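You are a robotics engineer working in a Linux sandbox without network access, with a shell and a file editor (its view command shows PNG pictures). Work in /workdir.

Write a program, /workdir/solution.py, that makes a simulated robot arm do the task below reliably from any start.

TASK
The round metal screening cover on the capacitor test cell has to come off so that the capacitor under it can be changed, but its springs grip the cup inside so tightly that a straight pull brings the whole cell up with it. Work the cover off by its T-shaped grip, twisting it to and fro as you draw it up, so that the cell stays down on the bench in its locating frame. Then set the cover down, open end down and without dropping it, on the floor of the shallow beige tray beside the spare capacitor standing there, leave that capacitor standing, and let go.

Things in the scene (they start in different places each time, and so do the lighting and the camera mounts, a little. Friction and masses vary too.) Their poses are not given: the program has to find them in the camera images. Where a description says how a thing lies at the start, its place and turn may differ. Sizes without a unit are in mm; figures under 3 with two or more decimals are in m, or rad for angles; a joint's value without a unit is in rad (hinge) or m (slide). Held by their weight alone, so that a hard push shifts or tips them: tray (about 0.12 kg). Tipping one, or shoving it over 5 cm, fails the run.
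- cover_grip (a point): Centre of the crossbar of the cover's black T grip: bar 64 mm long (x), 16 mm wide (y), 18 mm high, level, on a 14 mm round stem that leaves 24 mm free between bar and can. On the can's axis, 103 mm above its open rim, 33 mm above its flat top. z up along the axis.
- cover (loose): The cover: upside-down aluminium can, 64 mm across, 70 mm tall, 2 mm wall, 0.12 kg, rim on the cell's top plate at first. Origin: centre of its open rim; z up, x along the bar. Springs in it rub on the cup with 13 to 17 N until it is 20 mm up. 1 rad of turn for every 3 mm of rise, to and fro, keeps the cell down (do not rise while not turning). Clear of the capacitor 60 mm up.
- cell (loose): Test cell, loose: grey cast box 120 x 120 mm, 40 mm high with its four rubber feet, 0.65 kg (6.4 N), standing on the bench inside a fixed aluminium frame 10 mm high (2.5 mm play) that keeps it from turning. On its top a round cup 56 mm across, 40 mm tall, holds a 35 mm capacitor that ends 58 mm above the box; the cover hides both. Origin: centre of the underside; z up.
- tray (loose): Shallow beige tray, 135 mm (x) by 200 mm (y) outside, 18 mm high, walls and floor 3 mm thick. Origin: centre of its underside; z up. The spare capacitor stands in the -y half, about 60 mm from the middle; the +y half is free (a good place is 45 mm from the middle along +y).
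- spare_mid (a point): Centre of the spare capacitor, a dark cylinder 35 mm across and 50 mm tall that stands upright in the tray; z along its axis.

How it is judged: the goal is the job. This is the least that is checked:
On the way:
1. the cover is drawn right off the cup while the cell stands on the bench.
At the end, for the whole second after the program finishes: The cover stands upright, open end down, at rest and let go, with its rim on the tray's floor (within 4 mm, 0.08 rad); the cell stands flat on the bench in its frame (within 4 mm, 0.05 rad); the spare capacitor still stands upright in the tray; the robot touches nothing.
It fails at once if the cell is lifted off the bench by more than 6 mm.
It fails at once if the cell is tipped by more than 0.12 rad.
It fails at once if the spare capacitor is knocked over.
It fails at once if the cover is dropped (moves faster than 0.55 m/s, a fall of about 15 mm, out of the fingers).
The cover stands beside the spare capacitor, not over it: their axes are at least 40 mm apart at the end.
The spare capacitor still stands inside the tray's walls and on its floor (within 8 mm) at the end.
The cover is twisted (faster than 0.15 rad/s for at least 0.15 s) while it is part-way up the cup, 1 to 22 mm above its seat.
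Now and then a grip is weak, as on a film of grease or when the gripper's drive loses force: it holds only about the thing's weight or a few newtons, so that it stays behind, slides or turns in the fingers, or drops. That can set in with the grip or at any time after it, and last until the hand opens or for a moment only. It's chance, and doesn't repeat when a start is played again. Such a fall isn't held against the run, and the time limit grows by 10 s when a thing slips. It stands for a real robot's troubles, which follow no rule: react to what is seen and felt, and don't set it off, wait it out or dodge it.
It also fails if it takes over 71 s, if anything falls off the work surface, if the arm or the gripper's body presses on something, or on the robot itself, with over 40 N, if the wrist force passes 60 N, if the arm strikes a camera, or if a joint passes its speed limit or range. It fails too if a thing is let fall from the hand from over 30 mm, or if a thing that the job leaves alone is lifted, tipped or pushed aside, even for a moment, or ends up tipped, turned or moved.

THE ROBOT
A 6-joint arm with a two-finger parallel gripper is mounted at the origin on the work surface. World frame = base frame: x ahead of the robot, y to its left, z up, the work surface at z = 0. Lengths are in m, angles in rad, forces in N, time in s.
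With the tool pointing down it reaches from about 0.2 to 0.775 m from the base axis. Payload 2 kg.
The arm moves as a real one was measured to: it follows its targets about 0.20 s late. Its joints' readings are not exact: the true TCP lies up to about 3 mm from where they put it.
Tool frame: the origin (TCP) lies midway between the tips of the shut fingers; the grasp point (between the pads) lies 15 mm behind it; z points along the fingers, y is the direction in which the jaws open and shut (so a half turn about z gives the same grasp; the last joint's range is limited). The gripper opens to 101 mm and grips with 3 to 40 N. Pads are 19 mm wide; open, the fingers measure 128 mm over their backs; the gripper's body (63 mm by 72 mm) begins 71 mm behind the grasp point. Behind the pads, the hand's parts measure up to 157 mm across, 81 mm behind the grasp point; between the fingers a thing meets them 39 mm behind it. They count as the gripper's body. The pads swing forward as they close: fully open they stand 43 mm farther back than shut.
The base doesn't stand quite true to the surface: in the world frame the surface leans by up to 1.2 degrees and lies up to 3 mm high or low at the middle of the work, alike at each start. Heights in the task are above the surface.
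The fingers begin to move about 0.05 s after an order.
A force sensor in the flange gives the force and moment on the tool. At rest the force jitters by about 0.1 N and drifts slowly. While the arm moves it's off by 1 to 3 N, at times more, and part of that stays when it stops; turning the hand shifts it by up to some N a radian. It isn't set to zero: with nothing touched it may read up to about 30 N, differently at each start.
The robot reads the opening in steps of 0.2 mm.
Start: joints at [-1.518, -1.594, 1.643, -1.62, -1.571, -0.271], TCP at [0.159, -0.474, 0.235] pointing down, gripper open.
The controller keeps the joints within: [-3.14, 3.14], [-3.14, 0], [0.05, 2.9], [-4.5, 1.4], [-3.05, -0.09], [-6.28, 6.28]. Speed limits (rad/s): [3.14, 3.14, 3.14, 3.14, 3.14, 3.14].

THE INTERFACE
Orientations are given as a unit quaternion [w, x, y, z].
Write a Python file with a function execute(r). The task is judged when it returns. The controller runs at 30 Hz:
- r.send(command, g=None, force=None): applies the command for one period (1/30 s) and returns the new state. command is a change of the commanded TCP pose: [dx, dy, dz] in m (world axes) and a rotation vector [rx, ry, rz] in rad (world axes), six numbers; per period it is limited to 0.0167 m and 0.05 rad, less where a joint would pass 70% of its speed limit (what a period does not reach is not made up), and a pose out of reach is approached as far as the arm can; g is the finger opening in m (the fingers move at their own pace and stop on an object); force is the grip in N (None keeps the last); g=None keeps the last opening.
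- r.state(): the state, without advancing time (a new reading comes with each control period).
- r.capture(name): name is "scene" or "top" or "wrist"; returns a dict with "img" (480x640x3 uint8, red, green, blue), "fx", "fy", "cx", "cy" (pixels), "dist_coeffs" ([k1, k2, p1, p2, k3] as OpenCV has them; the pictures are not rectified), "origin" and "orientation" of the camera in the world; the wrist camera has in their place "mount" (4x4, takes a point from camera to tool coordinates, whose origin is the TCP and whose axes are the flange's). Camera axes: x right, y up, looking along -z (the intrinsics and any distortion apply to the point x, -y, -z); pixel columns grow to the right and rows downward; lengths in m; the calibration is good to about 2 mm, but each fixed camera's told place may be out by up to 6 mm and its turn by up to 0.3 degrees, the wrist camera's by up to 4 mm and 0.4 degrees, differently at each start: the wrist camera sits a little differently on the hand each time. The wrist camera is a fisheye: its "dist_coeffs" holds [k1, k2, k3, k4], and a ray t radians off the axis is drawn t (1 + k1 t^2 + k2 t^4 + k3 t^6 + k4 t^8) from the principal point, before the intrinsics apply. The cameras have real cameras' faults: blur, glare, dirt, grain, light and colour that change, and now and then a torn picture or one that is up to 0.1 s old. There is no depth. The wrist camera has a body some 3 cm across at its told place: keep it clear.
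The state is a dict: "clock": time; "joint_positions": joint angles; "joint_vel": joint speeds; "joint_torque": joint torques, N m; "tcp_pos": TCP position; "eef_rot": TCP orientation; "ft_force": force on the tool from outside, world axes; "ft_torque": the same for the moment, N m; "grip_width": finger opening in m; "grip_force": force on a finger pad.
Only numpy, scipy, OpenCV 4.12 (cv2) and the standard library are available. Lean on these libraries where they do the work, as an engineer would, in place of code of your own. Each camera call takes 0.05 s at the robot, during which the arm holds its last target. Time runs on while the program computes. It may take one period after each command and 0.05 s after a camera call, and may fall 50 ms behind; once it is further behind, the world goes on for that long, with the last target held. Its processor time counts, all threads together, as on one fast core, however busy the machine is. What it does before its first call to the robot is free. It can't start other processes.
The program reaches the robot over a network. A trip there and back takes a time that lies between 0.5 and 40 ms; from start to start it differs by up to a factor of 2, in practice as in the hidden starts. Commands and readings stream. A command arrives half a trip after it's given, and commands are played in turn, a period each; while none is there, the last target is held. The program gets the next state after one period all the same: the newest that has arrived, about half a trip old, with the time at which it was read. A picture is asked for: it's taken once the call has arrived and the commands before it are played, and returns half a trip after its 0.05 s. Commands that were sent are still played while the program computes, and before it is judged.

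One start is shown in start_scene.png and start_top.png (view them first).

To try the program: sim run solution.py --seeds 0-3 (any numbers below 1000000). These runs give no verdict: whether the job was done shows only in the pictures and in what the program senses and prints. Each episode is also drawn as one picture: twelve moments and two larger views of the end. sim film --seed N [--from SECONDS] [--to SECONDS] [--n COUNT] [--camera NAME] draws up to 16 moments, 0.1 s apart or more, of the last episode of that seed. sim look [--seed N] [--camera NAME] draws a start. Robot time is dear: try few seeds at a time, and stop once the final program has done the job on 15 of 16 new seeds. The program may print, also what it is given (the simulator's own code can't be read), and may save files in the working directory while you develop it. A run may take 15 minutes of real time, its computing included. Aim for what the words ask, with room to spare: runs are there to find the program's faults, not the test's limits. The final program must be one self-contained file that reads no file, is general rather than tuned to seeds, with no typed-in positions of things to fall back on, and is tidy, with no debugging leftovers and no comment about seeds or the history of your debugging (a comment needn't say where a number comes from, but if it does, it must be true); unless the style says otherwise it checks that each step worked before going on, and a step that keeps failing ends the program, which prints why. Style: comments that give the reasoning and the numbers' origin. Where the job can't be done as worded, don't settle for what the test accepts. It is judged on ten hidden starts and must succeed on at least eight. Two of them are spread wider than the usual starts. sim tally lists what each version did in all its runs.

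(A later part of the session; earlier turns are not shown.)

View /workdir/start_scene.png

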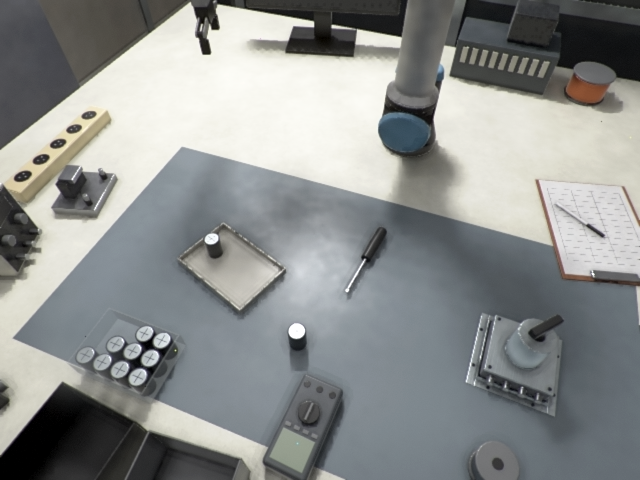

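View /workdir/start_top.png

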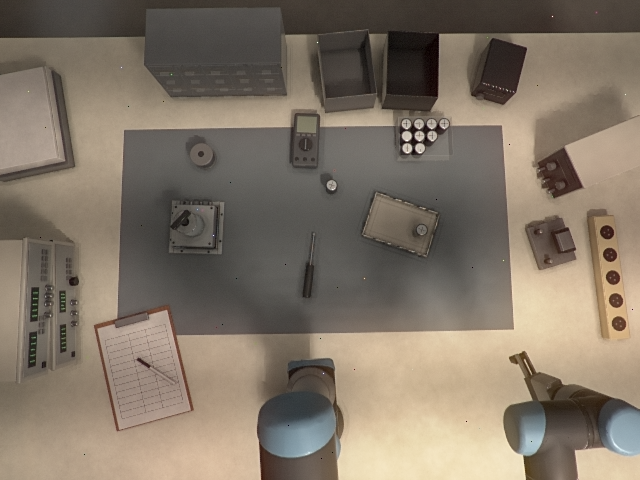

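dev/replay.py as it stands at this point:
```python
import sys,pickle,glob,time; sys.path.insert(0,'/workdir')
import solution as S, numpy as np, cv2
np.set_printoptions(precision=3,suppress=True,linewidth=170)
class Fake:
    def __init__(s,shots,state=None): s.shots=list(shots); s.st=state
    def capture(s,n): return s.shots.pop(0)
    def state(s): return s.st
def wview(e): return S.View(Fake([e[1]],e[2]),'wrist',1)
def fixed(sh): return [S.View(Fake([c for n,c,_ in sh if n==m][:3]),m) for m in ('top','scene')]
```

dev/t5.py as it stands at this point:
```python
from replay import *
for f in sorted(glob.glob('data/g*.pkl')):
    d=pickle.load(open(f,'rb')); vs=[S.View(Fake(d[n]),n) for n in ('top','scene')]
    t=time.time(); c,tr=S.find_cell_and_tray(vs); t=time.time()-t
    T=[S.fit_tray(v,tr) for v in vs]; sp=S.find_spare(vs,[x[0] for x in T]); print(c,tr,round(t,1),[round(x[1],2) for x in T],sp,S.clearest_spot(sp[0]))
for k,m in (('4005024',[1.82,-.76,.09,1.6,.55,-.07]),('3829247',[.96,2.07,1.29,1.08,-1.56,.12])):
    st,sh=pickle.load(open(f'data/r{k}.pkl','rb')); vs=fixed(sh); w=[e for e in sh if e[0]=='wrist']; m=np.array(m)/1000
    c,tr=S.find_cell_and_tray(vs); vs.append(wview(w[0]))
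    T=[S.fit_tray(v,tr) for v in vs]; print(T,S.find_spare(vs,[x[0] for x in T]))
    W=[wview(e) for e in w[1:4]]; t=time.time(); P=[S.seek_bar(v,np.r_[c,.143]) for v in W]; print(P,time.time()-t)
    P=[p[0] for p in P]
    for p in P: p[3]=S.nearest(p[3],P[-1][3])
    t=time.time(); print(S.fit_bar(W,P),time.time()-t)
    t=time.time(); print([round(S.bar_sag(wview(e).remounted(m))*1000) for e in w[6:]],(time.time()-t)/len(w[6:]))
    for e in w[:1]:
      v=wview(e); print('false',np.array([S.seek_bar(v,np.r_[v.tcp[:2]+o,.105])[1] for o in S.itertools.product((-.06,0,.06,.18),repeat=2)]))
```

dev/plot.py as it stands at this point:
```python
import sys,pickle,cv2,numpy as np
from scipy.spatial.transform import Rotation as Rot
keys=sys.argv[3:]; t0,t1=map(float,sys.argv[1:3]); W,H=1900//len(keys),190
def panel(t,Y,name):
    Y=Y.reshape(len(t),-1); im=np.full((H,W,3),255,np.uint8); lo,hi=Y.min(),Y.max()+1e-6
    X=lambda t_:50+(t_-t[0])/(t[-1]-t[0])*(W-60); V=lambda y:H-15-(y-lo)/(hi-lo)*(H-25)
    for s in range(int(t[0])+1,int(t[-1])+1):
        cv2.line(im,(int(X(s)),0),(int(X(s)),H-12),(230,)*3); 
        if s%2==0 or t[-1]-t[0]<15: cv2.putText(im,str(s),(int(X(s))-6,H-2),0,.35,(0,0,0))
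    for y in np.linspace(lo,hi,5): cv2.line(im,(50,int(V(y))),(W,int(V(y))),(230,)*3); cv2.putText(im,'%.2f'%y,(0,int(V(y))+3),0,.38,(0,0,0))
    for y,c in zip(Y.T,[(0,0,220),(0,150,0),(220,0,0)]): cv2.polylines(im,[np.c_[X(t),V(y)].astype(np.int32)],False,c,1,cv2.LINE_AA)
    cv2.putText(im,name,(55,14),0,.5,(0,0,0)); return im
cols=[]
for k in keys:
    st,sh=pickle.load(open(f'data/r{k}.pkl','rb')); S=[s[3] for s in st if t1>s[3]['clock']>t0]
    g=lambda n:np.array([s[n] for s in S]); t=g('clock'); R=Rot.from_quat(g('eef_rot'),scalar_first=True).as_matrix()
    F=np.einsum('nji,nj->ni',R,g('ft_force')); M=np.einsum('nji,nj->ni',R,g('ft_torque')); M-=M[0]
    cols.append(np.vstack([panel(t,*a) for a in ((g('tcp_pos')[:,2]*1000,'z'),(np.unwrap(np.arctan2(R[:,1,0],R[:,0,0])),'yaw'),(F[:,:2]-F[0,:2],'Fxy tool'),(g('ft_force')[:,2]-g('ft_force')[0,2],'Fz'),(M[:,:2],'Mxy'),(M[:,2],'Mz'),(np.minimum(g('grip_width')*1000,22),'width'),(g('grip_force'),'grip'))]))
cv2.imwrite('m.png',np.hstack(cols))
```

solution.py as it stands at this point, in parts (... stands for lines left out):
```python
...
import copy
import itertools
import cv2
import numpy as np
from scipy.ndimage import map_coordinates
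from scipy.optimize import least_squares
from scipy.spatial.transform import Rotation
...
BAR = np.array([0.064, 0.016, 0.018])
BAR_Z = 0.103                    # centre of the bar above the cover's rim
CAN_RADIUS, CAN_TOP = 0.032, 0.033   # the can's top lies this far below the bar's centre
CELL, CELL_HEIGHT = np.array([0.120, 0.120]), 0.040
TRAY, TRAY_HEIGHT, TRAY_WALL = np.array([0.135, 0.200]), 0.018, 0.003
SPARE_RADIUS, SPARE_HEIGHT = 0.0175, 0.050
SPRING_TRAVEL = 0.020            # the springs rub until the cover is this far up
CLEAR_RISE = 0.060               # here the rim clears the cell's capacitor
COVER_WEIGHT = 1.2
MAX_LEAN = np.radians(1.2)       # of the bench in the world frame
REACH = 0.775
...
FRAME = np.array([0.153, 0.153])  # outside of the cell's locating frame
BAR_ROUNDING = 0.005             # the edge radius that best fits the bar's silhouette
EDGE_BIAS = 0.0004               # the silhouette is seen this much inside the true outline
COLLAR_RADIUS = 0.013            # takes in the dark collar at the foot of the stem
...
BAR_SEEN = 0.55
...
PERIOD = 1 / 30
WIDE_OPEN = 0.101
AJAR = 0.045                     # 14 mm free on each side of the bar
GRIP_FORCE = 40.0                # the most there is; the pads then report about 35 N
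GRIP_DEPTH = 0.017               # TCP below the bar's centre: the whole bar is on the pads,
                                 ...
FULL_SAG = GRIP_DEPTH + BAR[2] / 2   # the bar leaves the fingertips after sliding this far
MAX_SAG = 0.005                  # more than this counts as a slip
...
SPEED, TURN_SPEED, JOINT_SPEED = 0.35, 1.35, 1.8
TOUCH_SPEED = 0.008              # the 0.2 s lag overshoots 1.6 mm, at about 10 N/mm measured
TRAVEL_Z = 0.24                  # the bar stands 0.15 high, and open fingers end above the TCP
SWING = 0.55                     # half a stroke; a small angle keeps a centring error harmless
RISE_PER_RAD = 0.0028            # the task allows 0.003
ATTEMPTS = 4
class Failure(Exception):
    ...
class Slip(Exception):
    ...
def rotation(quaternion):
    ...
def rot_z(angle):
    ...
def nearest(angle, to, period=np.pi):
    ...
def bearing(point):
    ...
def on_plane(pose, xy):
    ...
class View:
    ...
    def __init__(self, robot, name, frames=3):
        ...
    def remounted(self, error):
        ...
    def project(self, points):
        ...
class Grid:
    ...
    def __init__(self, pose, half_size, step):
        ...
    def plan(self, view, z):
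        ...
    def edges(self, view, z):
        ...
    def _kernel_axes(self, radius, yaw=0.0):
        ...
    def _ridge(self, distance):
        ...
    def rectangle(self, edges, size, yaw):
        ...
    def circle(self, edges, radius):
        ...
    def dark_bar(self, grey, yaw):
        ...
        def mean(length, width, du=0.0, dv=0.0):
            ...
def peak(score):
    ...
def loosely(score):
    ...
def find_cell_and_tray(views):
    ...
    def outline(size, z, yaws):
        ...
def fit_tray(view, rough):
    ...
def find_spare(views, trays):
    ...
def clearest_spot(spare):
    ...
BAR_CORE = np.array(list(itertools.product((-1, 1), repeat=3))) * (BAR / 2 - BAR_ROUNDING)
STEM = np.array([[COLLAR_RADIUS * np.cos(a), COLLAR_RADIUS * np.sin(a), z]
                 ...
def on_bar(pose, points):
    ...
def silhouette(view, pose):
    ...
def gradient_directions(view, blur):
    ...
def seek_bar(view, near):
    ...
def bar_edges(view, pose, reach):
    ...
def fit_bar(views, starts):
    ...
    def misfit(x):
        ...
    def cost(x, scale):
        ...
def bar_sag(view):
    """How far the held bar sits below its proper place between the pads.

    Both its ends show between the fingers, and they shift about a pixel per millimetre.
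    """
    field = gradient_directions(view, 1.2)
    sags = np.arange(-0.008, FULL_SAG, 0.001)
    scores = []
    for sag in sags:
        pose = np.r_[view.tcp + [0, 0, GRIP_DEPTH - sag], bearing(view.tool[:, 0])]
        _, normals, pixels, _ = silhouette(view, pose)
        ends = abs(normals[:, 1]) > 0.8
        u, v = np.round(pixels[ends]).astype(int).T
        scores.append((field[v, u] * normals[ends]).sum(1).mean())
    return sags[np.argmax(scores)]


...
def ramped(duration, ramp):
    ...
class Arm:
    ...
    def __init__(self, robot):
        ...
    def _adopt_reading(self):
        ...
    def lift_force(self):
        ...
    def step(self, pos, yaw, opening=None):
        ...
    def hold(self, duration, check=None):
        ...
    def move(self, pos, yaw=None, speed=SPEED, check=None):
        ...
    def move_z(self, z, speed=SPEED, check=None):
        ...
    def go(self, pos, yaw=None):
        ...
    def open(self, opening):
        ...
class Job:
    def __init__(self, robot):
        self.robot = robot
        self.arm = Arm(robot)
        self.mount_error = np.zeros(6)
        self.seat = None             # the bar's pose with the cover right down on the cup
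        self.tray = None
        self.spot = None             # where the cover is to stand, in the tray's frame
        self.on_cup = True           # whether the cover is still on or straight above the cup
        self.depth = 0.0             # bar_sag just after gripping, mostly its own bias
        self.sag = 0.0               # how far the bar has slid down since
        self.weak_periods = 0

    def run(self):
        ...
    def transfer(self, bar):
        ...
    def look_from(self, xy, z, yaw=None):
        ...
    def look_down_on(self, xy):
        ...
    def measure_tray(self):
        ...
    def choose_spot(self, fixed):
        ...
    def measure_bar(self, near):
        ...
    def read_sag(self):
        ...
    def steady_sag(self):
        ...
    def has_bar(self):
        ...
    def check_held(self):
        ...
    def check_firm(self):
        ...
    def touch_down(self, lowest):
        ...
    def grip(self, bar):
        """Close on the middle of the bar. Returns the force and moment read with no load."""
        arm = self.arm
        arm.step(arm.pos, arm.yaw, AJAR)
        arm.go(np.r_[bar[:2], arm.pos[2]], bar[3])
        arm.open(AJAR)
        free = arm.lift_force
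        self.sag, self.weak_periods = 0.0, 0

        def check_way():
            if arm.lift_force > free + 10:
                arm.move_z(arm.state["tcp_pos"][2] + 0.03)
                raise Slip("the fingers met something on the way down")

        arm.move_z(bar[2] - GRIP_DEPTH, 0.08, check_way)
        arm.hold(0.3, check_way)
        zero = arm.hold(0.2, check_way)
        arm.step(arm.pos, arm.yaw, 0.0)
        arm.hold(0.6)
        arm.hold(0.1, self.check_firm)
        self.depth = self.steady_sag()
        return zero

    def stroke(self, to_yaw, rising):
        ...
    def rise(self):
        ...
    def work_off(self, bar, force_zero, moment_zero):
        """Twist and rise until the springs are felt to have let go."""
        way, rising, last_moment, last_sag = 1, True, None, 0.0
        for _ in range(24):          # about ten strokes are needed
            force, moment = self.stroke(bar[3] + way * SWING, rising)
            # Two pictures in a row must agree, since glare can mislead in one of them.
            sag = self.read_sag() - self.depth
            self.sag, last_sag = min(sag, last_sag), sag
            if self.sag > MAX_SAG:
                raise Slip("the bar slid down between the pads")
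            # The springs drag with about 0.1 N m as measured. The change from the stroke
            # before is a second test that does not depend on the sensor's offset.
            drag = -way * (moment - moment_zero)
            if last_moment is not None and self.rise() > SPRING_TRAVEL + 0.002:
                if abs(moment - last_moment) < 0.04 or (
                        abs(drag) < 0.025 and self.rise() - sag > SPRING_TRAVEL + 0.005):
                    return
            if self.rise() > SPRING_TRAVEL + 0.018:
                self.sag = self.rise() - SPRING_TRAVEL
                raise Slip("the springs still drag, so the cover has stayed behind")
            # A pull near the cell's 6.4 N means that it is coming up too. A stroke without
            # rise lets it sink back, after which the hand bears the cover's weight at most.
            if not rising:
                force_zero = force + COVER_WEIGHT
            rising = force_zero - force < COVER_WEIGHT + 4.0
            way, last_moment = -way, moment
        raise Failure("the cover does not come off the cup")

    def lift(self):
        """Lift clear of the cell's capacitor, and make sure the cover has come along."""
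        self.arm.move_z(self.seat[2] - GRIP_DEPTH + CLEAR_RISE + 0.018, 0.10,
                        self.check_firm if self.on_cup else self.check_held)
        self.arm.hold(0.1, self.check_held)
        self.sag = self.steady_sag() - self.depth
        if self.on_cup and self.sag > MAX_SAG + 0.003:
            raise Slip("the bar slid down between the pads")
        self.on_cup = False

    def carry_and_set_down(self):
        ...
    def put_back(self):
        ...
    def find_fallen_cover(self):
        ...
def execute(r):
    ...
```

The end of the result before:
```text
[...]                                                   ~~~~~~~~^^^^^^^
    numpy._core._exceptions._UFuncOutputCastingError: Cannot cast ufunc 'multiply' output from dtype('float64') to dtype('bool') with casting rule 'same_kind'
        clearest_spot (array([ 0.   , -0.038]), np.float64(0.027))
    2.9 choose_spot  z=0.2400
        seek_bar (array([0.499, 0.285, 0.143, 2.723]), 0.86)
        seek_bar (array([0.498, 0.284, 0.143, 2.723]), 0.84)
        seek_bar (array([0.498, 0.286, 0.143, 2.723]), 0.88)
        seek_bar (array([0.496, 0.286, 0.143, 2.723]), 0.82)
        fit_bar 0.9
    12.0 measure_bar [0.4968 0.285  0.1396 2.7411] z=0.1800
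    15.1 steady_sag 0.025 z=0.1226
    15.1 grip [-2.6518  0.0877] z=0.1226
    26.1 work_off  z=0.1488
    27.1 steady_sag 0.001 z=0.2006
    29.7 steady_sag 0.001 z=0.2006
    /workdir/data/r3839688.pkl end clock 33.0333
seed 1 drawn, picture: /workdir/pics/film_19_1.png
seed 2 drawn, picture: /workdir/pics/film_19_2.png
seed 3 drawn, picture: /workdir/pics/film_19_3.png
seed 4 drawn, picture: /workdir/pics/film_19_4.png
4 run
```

```bash
cd /workdir; sed -i 's/(np.ndarray,float,bool)) else ..,/(np.ndarray,float)) else out,/' dev/trace.py; cat > dev/t6.py <<'E'
from replay import *
rows=[]
for k in ('3839688','3829247','3943364','4073624'):
    st,sh=pickle.load(open(f'data/r{k}.pkl','rb')); w=[e for e in sh if e[0]=='wrist']
    W=[S.View(Fake([e[1] for e in w[i:i+3]],w[i+2][2]),'wrist') for i in (6,9,12)]
    P=[S.seek_bar(v,np.r_[v.tcp[:2],.143])[0] for v in W]
    for p in P: p[3]=S.nearest(p[3],P[-1][3])
    m=S.fit_bar(W,P)[1]
    print([round(S.bar_sag(wview(e).remounted(m))*1000) for e in w[15:]])
    ims=[cv2.normalize(cv2.resize(w[i][1]['img'][170:380,250:390],None,fx=2.2,fy=2.2),None,0,255,cv2.NORM_MINMAX) for i in (15,18,19,20,-4,-1)]
    rows.append(np.hstack(ims))
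cv2.imwrite('m2.png',np.vstack(rows)[:,:,::-1])
E
python3 dev/t6.py; python3 dev/plot.py 13.5 40 3839688 3829247
```

View /workdir/m2.png

View /workdir/m.png

```text
[25, 25, 25, -1, -1, -1, -1, -1, -1, -1, -1, 0, -1, -1, 1, 1, 1, 1, 1, 1]
[0, 1, 0, 0, 0, 0, 0, 0, 0, 0, 0, 0, 0, 1, 1, 1, 1, 2, 2, 2]
[1, 1, 1, 0, 1, 0, 1, 0, 1, 0, 1, 0, 1, 0, 1, 1, 1, 0, 0, -1]
[1, 1, 1, 1, 1, 1, 1, 1, 1, 1, 1, 1, 1, 1, 1, 1, 1, 1, 1, 1]
```

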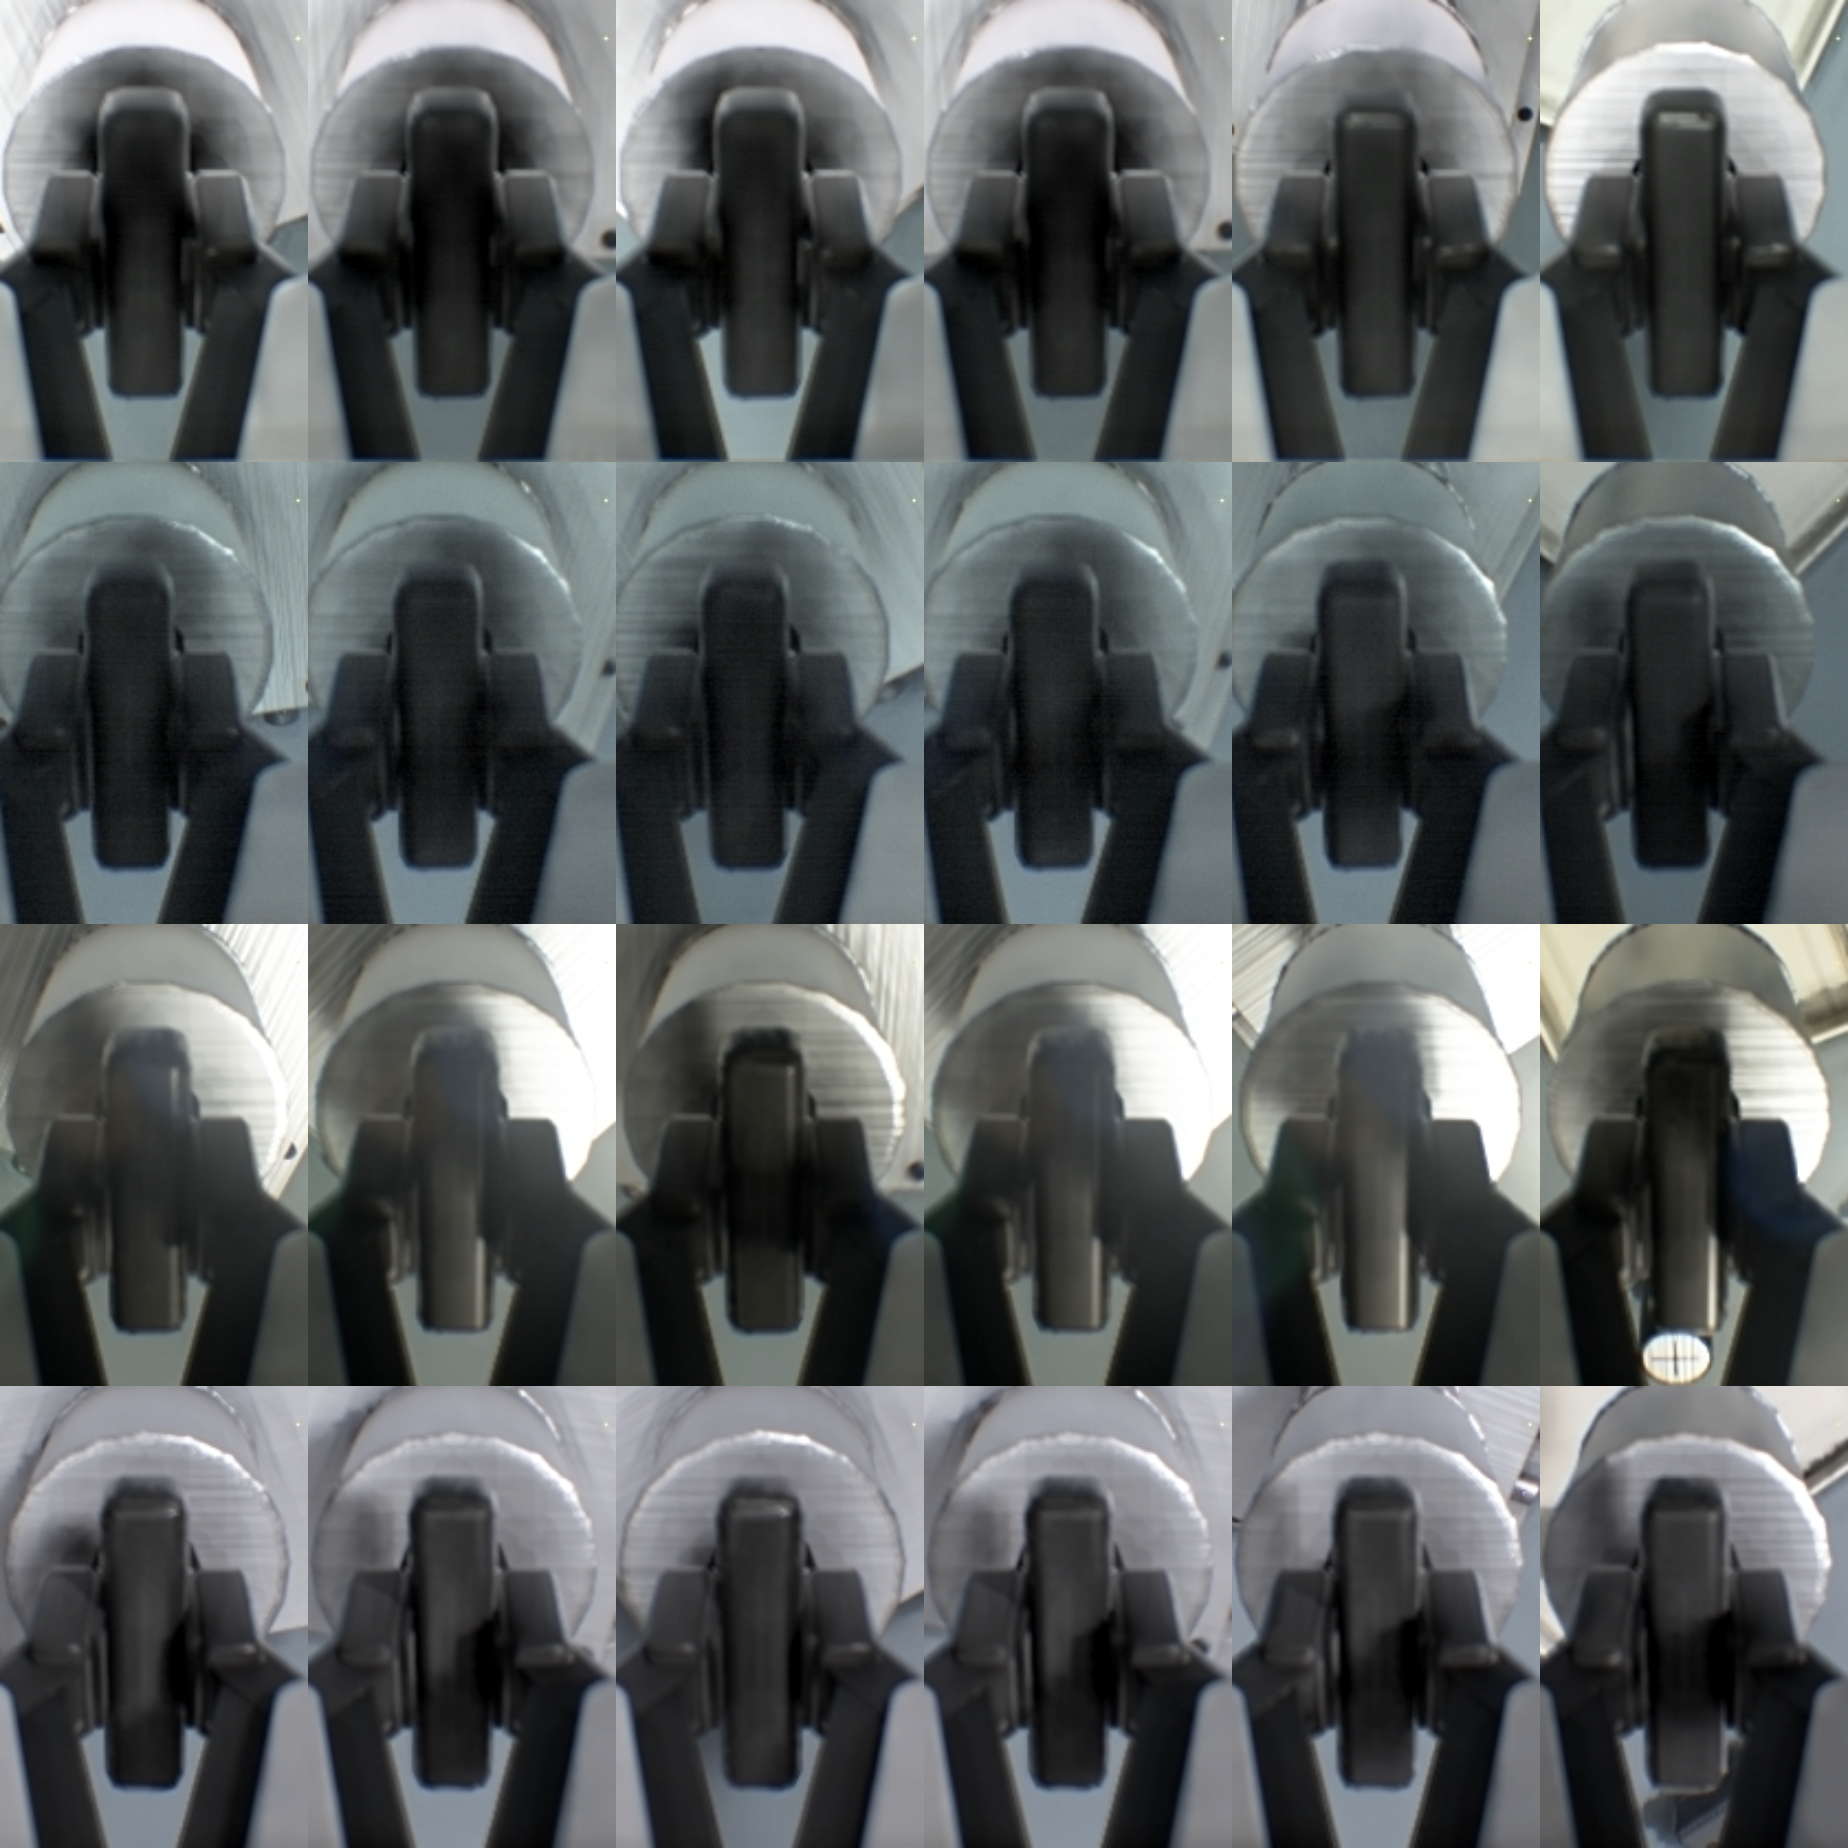

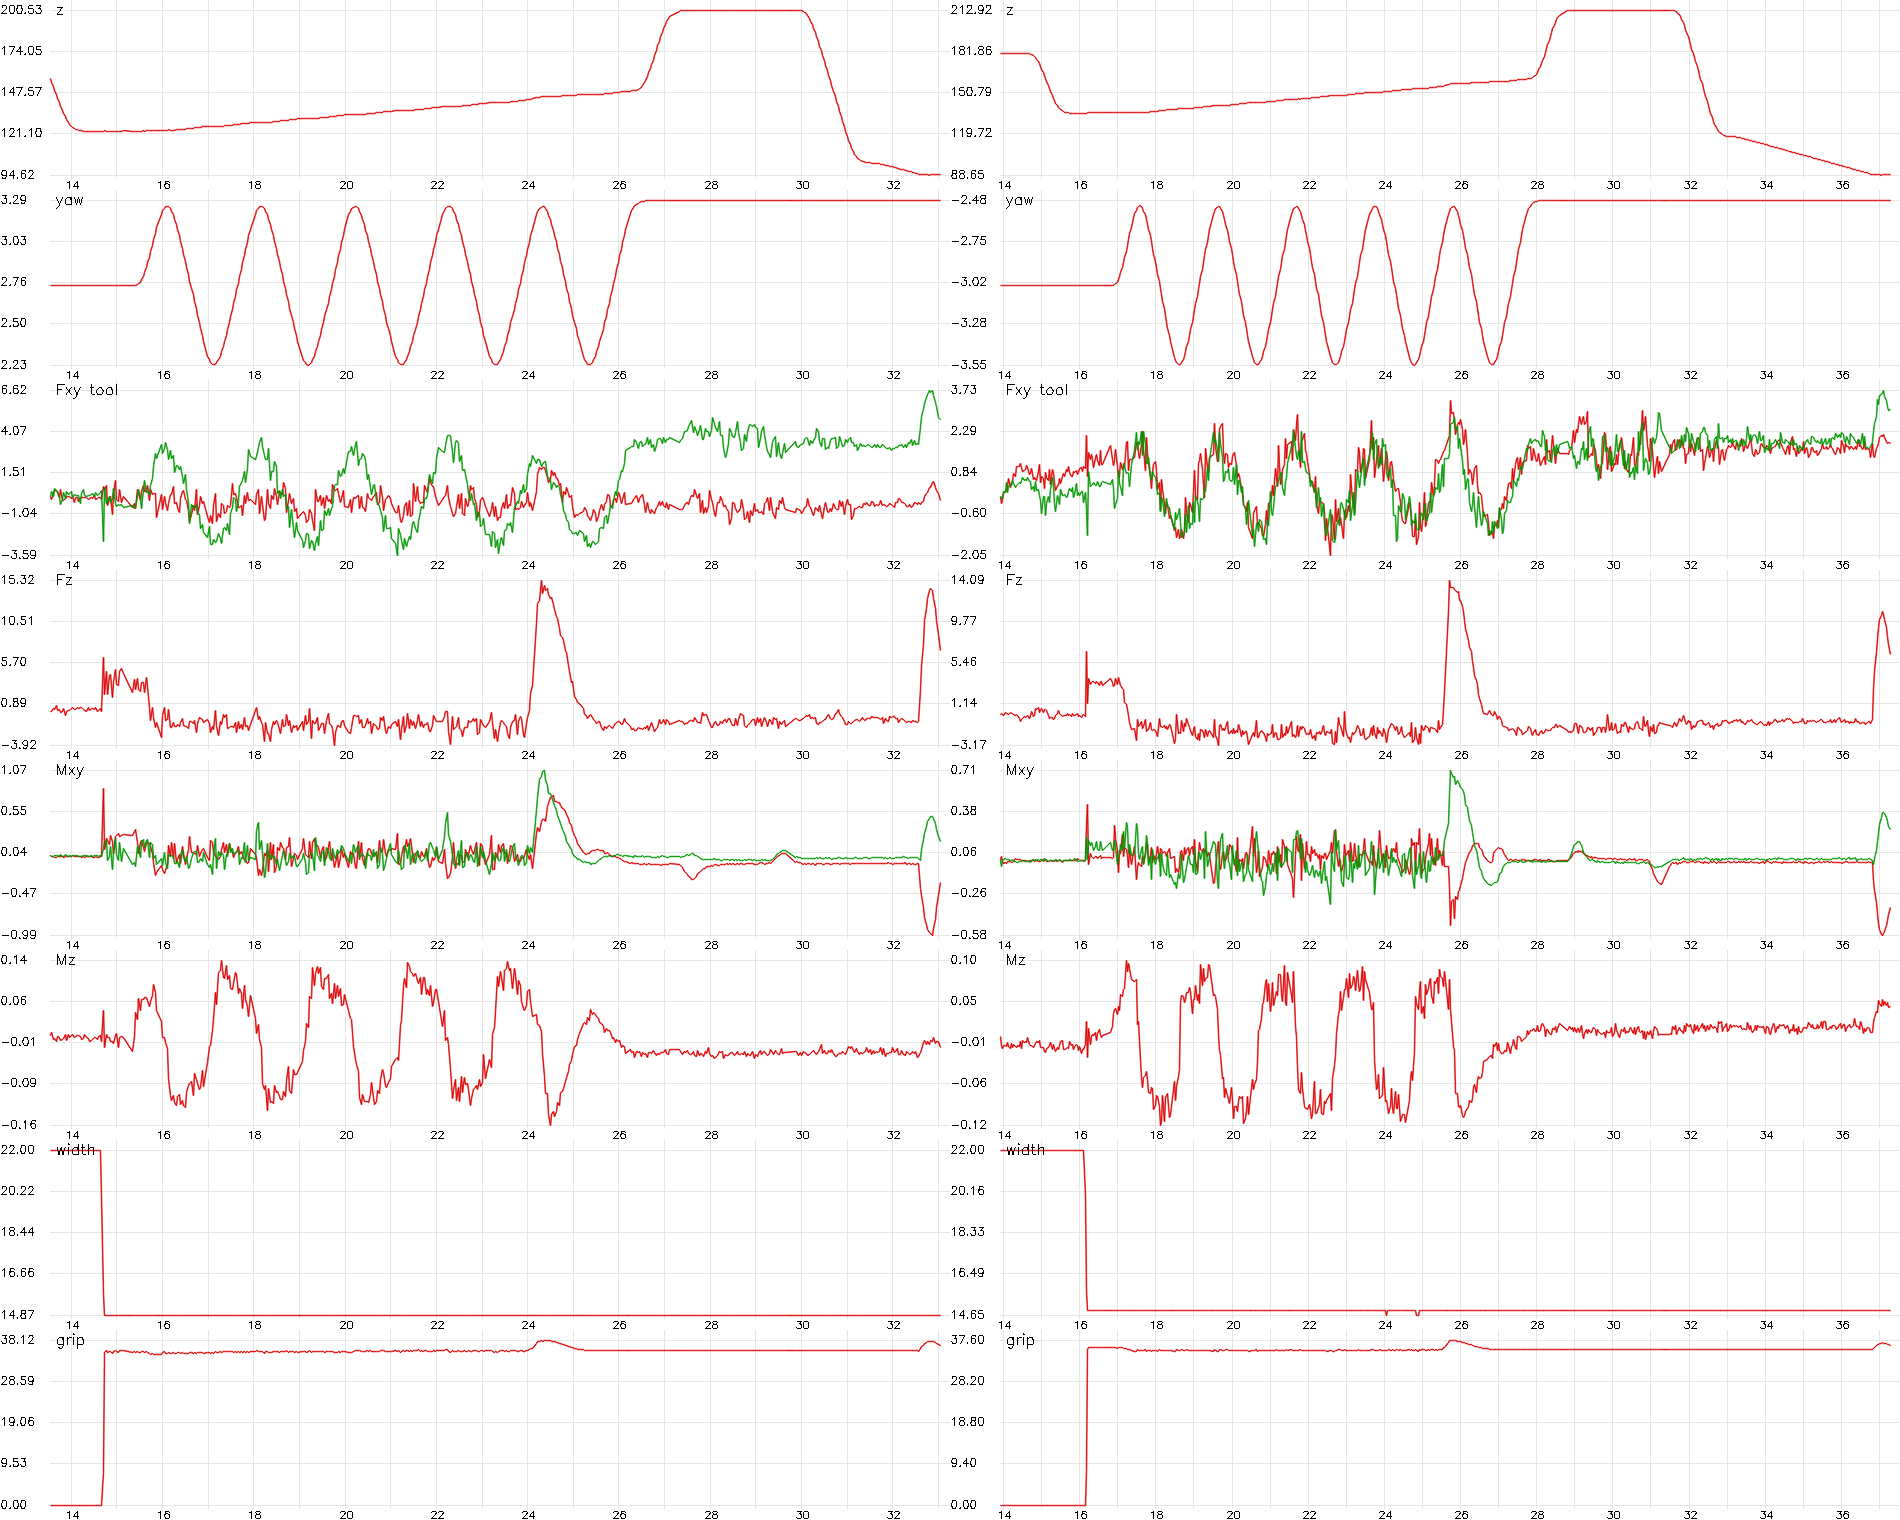

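```bash
cd /workdir; python3 - <<'E'
s=open('solution.py').read()
old=s[s.index("        ends = abs(normals[:, 1]) > 0.8"):s.index("    return sags[np.argmax(scores)]")]
s=s.replace(old,'''        u, v = np.round(pixels).astype(int).T
        match = (field[v, u] * normals).sum(1)
        lower, upper = (max(match[side * normals[:, 1] > 0.8].mean(), 0) for side in (1, -1))
        # The upper end counts less: behind it the can's top may mirror the dark hand.
        scores.append(2 * lower + upper)
''')
s=s.replace("        self.depth = 0.0             # bar_sag just after gripping, mostly its own bias\n","")
s=s.replace("# how far the bar has slid down since","# how far the bar has slid down between the pads")
s=s.replace("        self.depth = self.steady_sag()\n","").replace(" - self.depth","")
open('solution.py','w').write(s)
E
grep -n "depth" solution.py; python3 dev/t6.py; python3 dev/t5.py | grep '^\[[0-9]*, '; cat solution.py dev/trace.py dev/log_tail.py > dev/run.py; sim run dev/run.py --seeds 5-8
```

```text
[1, 1, 1, -1, -1, -1, -1, -1, -1, -1, -1, 0, -1, -1, 1, 1, 1, 1, 1, 1]
[1, 1, 1, 0, 0, 1, 0, 0, 0, 0, 0, 1, 0, 1, 1, 1, 1, 2, 2, 2]
[1, 1, 1, 0, 1, 0, 1, 0, 1, 0, 1, 0, 1, 0, 1, 1, 1, 0, 0, -1]
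[1, 1, 1, 1, 1, 1, 1, 1, 1, 1, 1, 1, 1, 1, 1, 1, 1, 1, 1, 1]
[3, 2, 3, 2, 3, 2, 4, 2, 3, 2, 3, 2, 3, 4, 4, 6] 0.09036417305469513
seed 5: ran (48.45 s, 1.48 s of it while the program computed)
  peaks (forces smoothed over 0.04 s; joint_speed as a share of its limit): {'wrist_N': 14.42, 'joint_speed': 0.43}
  printed:
        clearest_spot (array([0.  , 0.04]), np.float64(0.025))
    3.0 choose_spot None z=0.2400
        seek_bar (array([0.617, 0.251, 0.143, 1.204]), 0.89)
        seek_bar (array([0.616, 0.253, 0.143, 1.257]), 0.88)
        seek_bar (array([0.617, 0.249, 0.143, 1.257]), 0.88)
        seek_bar (array([0.611, 0.248, 0.143, 1.204]), 0.88)
        fit_bar 0.99
    11.9 measure_bar [ 0.6138  0.251   0.1416 -1.9129] z=0.1800
    15.2 grip [-1.7615 -0.4409] z=0.1246
    At 18.8 s the bar slid down between the pads; gripping afresh.
    19.8 put_back [0.6138 0.251  0.1451] z=0.1331
        seek_bar (array([0.611, 0.251, 0.145, 0.681]), 0.88)
        seek_bar (array([0.611, 0.251, 0.145, 0.681]), 0.88)
        seek_bar (array([0.614, 0.248, 0.145, 0.681]), 0.9)
        seek_bar (array([0.616, 0.252, 0.145, 0.681]), 0.91)
        fit_bar 1.0
    25.6 measure_bar [0.6135 0.2512 0.1442 0.6917] z=0.1821
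    28.7 grip [-1.7437  0.6358] z=0.1272
    38.5 work_off None z=0.1509
    39.5 steady_sag 0.001 z=0.2026
    42.0 steady_sag 0.001 z=0.2026
    45.6 touch_down True z=0.0947
        seek_bar (array([ 0.463, -0.178,  0.111,  0.157]), 0.89)
    Done: the cover stands in the tray.
    /workdir/data/r3929089.pkl end clock 47.1
seed 6: ran (36.33 s, 1.12 s of it while the program computed)
  peaks (forces smoothed over 0.04 s; joint_speed as a share of its limit): {'wrist_N': 15.26, 'joint_speed': 0.43}
  printed:
        clearest_spot (array([ 0.   , -0.034]), np.float64(0.029))
    3.8 choose_spot None z=0.2400
        seek_bar (array([0.475, 0.31 , 0.143, 0.576]), 0.85)
        seek_bar (array([0.475, 0.31 , 0.143, 0.576]), 0.86)
        seek_bar (array([0.476, 0.312, 0.143, 0.576]), 0.85)
        seek_bar (array([0.475, 0.314, 0.143, 0.576]), 0.83)
        fit_bar 0.98
    11.8 measure_bar [0.4746 0.3118 0.1445 3.7152] z=0.1800
    14.9 grip [1.6268 0.0551] z=0.1275
    26.8 work_off None z=0.1562
    27.7 steady_sag 0.001 z=0.2055
    30.1 steady_sag 0.001 z=0.2055
    33.5 touch_down True z=0.0997
        seek_bar (array([ 0.662, -0.111,  0.116,  0.052]), 0.82)
    Done: the cover stands in the tray.
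    /workdir/data/r4200663.pkl end clock 35.0333
seed 7: ran (41.89 s, 1.08 s of it while the program computed)
  peaks (forces smoothed over 0.04 s; joint_speed as a share of its limit): {'wrist_N': 16.22, 'joint_speed': 0.43}
  printed:
        clearest_spot (array([0.   , 0.032]), np.float64(0.032))
    5.1 choose_spot None z=0.2400
        seek_bar (array([ 0.406, -0.254,  0.143,  0.105]), 0.84)
        seek_bar (array([ 0.406, -0.257,  0.143,  0.052]), 0.84)
        seek_bar (array([ 0.41 , -0.253,  0.143,  0.052]), 0.84)
        seek_bar (array([ 0.415, -0.258,  0.143,  0.052]), 0.81)
        fit_bar 1.0
    14.3 measure_bar [ 0.41   -0.2573  0.152  -3.0822] z=0.1800
    17.4 grip [1.164  0.1226] z=0.1350
    28.2 work_off None z=0.1612
    29.2 steady_sag 0.001 z=0.2130
    32.7 steady_sag 0.002 z=0.2130
    39.1 touch_down True z=0.0876
        seek_bar (array([0.526, 0.396, 0.103, 0.628]), 0.86)
    Done: the cover stands in the tray.
    /workdir/data/r3797754.pkl end clock 40.5917
seed 8: ran (36.86 s, 1.15 s of it while the program computed)
  peaks (forces smoothed over 0.04 s; joint_speed as a share of its limit): {'wrist_N': 13.25, 'joint_speed': 0.43}
  printed:
        clearest_spot (array([ 0.   , -0.032]), np.float64(0.032))
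    3.1 choose_spot None z=0.2400
        seek_bar (array([0.55 , 0.409, 0.143, 2.932]), 0.81)
        seek_bar (array([0.55 , 0.409, 0.143, 2.932]), 0.85)
        seek_bar (array([0.55 , 0.409, 0.143, 2.932]), 0.89)
        seek_bar (array([0.551, 0.408, 0.143, 2.932]), 0.89)
        fit_bar 1.0
    12.6 measure_bar [0.5499 0.4082 0.142  2.9259] z=0.1800
    15.7 grip [7.1141 0.1711] z=0.1250
    26.5 work_off None z=0.1512
    27.5 steady_sag 0.001 z=0.2030
    30.6 steady_sag 0.001 z=0.2030
    34.1 touch_down True z=0.0994
        seek_bar (array([ 0.539, -0.212,  0.115,  0.314]), 0.87)
    Done: the cover stands in the tray.
    /workdir/data/r4148918.pkl end clock 35.5583
seed 5 drawn, picture: /workdir/pics/film_23_5.png
seed 6 drawn, picture: /workdir/pics/film_23_6.png
seed 7 drawn, picture: /workdir/pics/film_23_7.png
seed 8 drawn, picture: /workdir/pics/film_23_8.png
4 run
Traceback (most recent call last):
  File "/workdir/dev/t5.py", line 13, in <module>
    t=time.time(); print(S.fit_bar(W,P),time.time()-t)
                         ~~~~~~~~~^^^^^
  File "/workdir/solution.py", line 388, in fit_bar
    x = least_squares(cost, x, x_scale=spread, max_nfev=12, args=(reach / 3,)).x
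        ~~~~~~~~~~~~~^^^^^^^^^^^^^^^^^^^^^^^^^^^^^^^^^^^^^^^^^^^^^^^^^^^^^^^^^
  File "/workdir/solution.py", line 381, in cost
    e = misfit(x)
  File "/workdir/solution.py", line 376, in misfit
    ((view.remounted(x[4:]).project(on_bar(x, points)) - targets) * normals).sum(1)
      ~~~~~~~~~~~~~~~~~~~~~~~~~~~~~^^^^^^^^^^^^^^^^^^^
  File "/workdir/solution.py", line 134, in project
    return flat.reshape(*points.shape[:-1], 2) * self.focal + self.centre
           ^^^^^^^^^^^^
AttributeError: 'NoneType' object has no attribute 'reshape'
```

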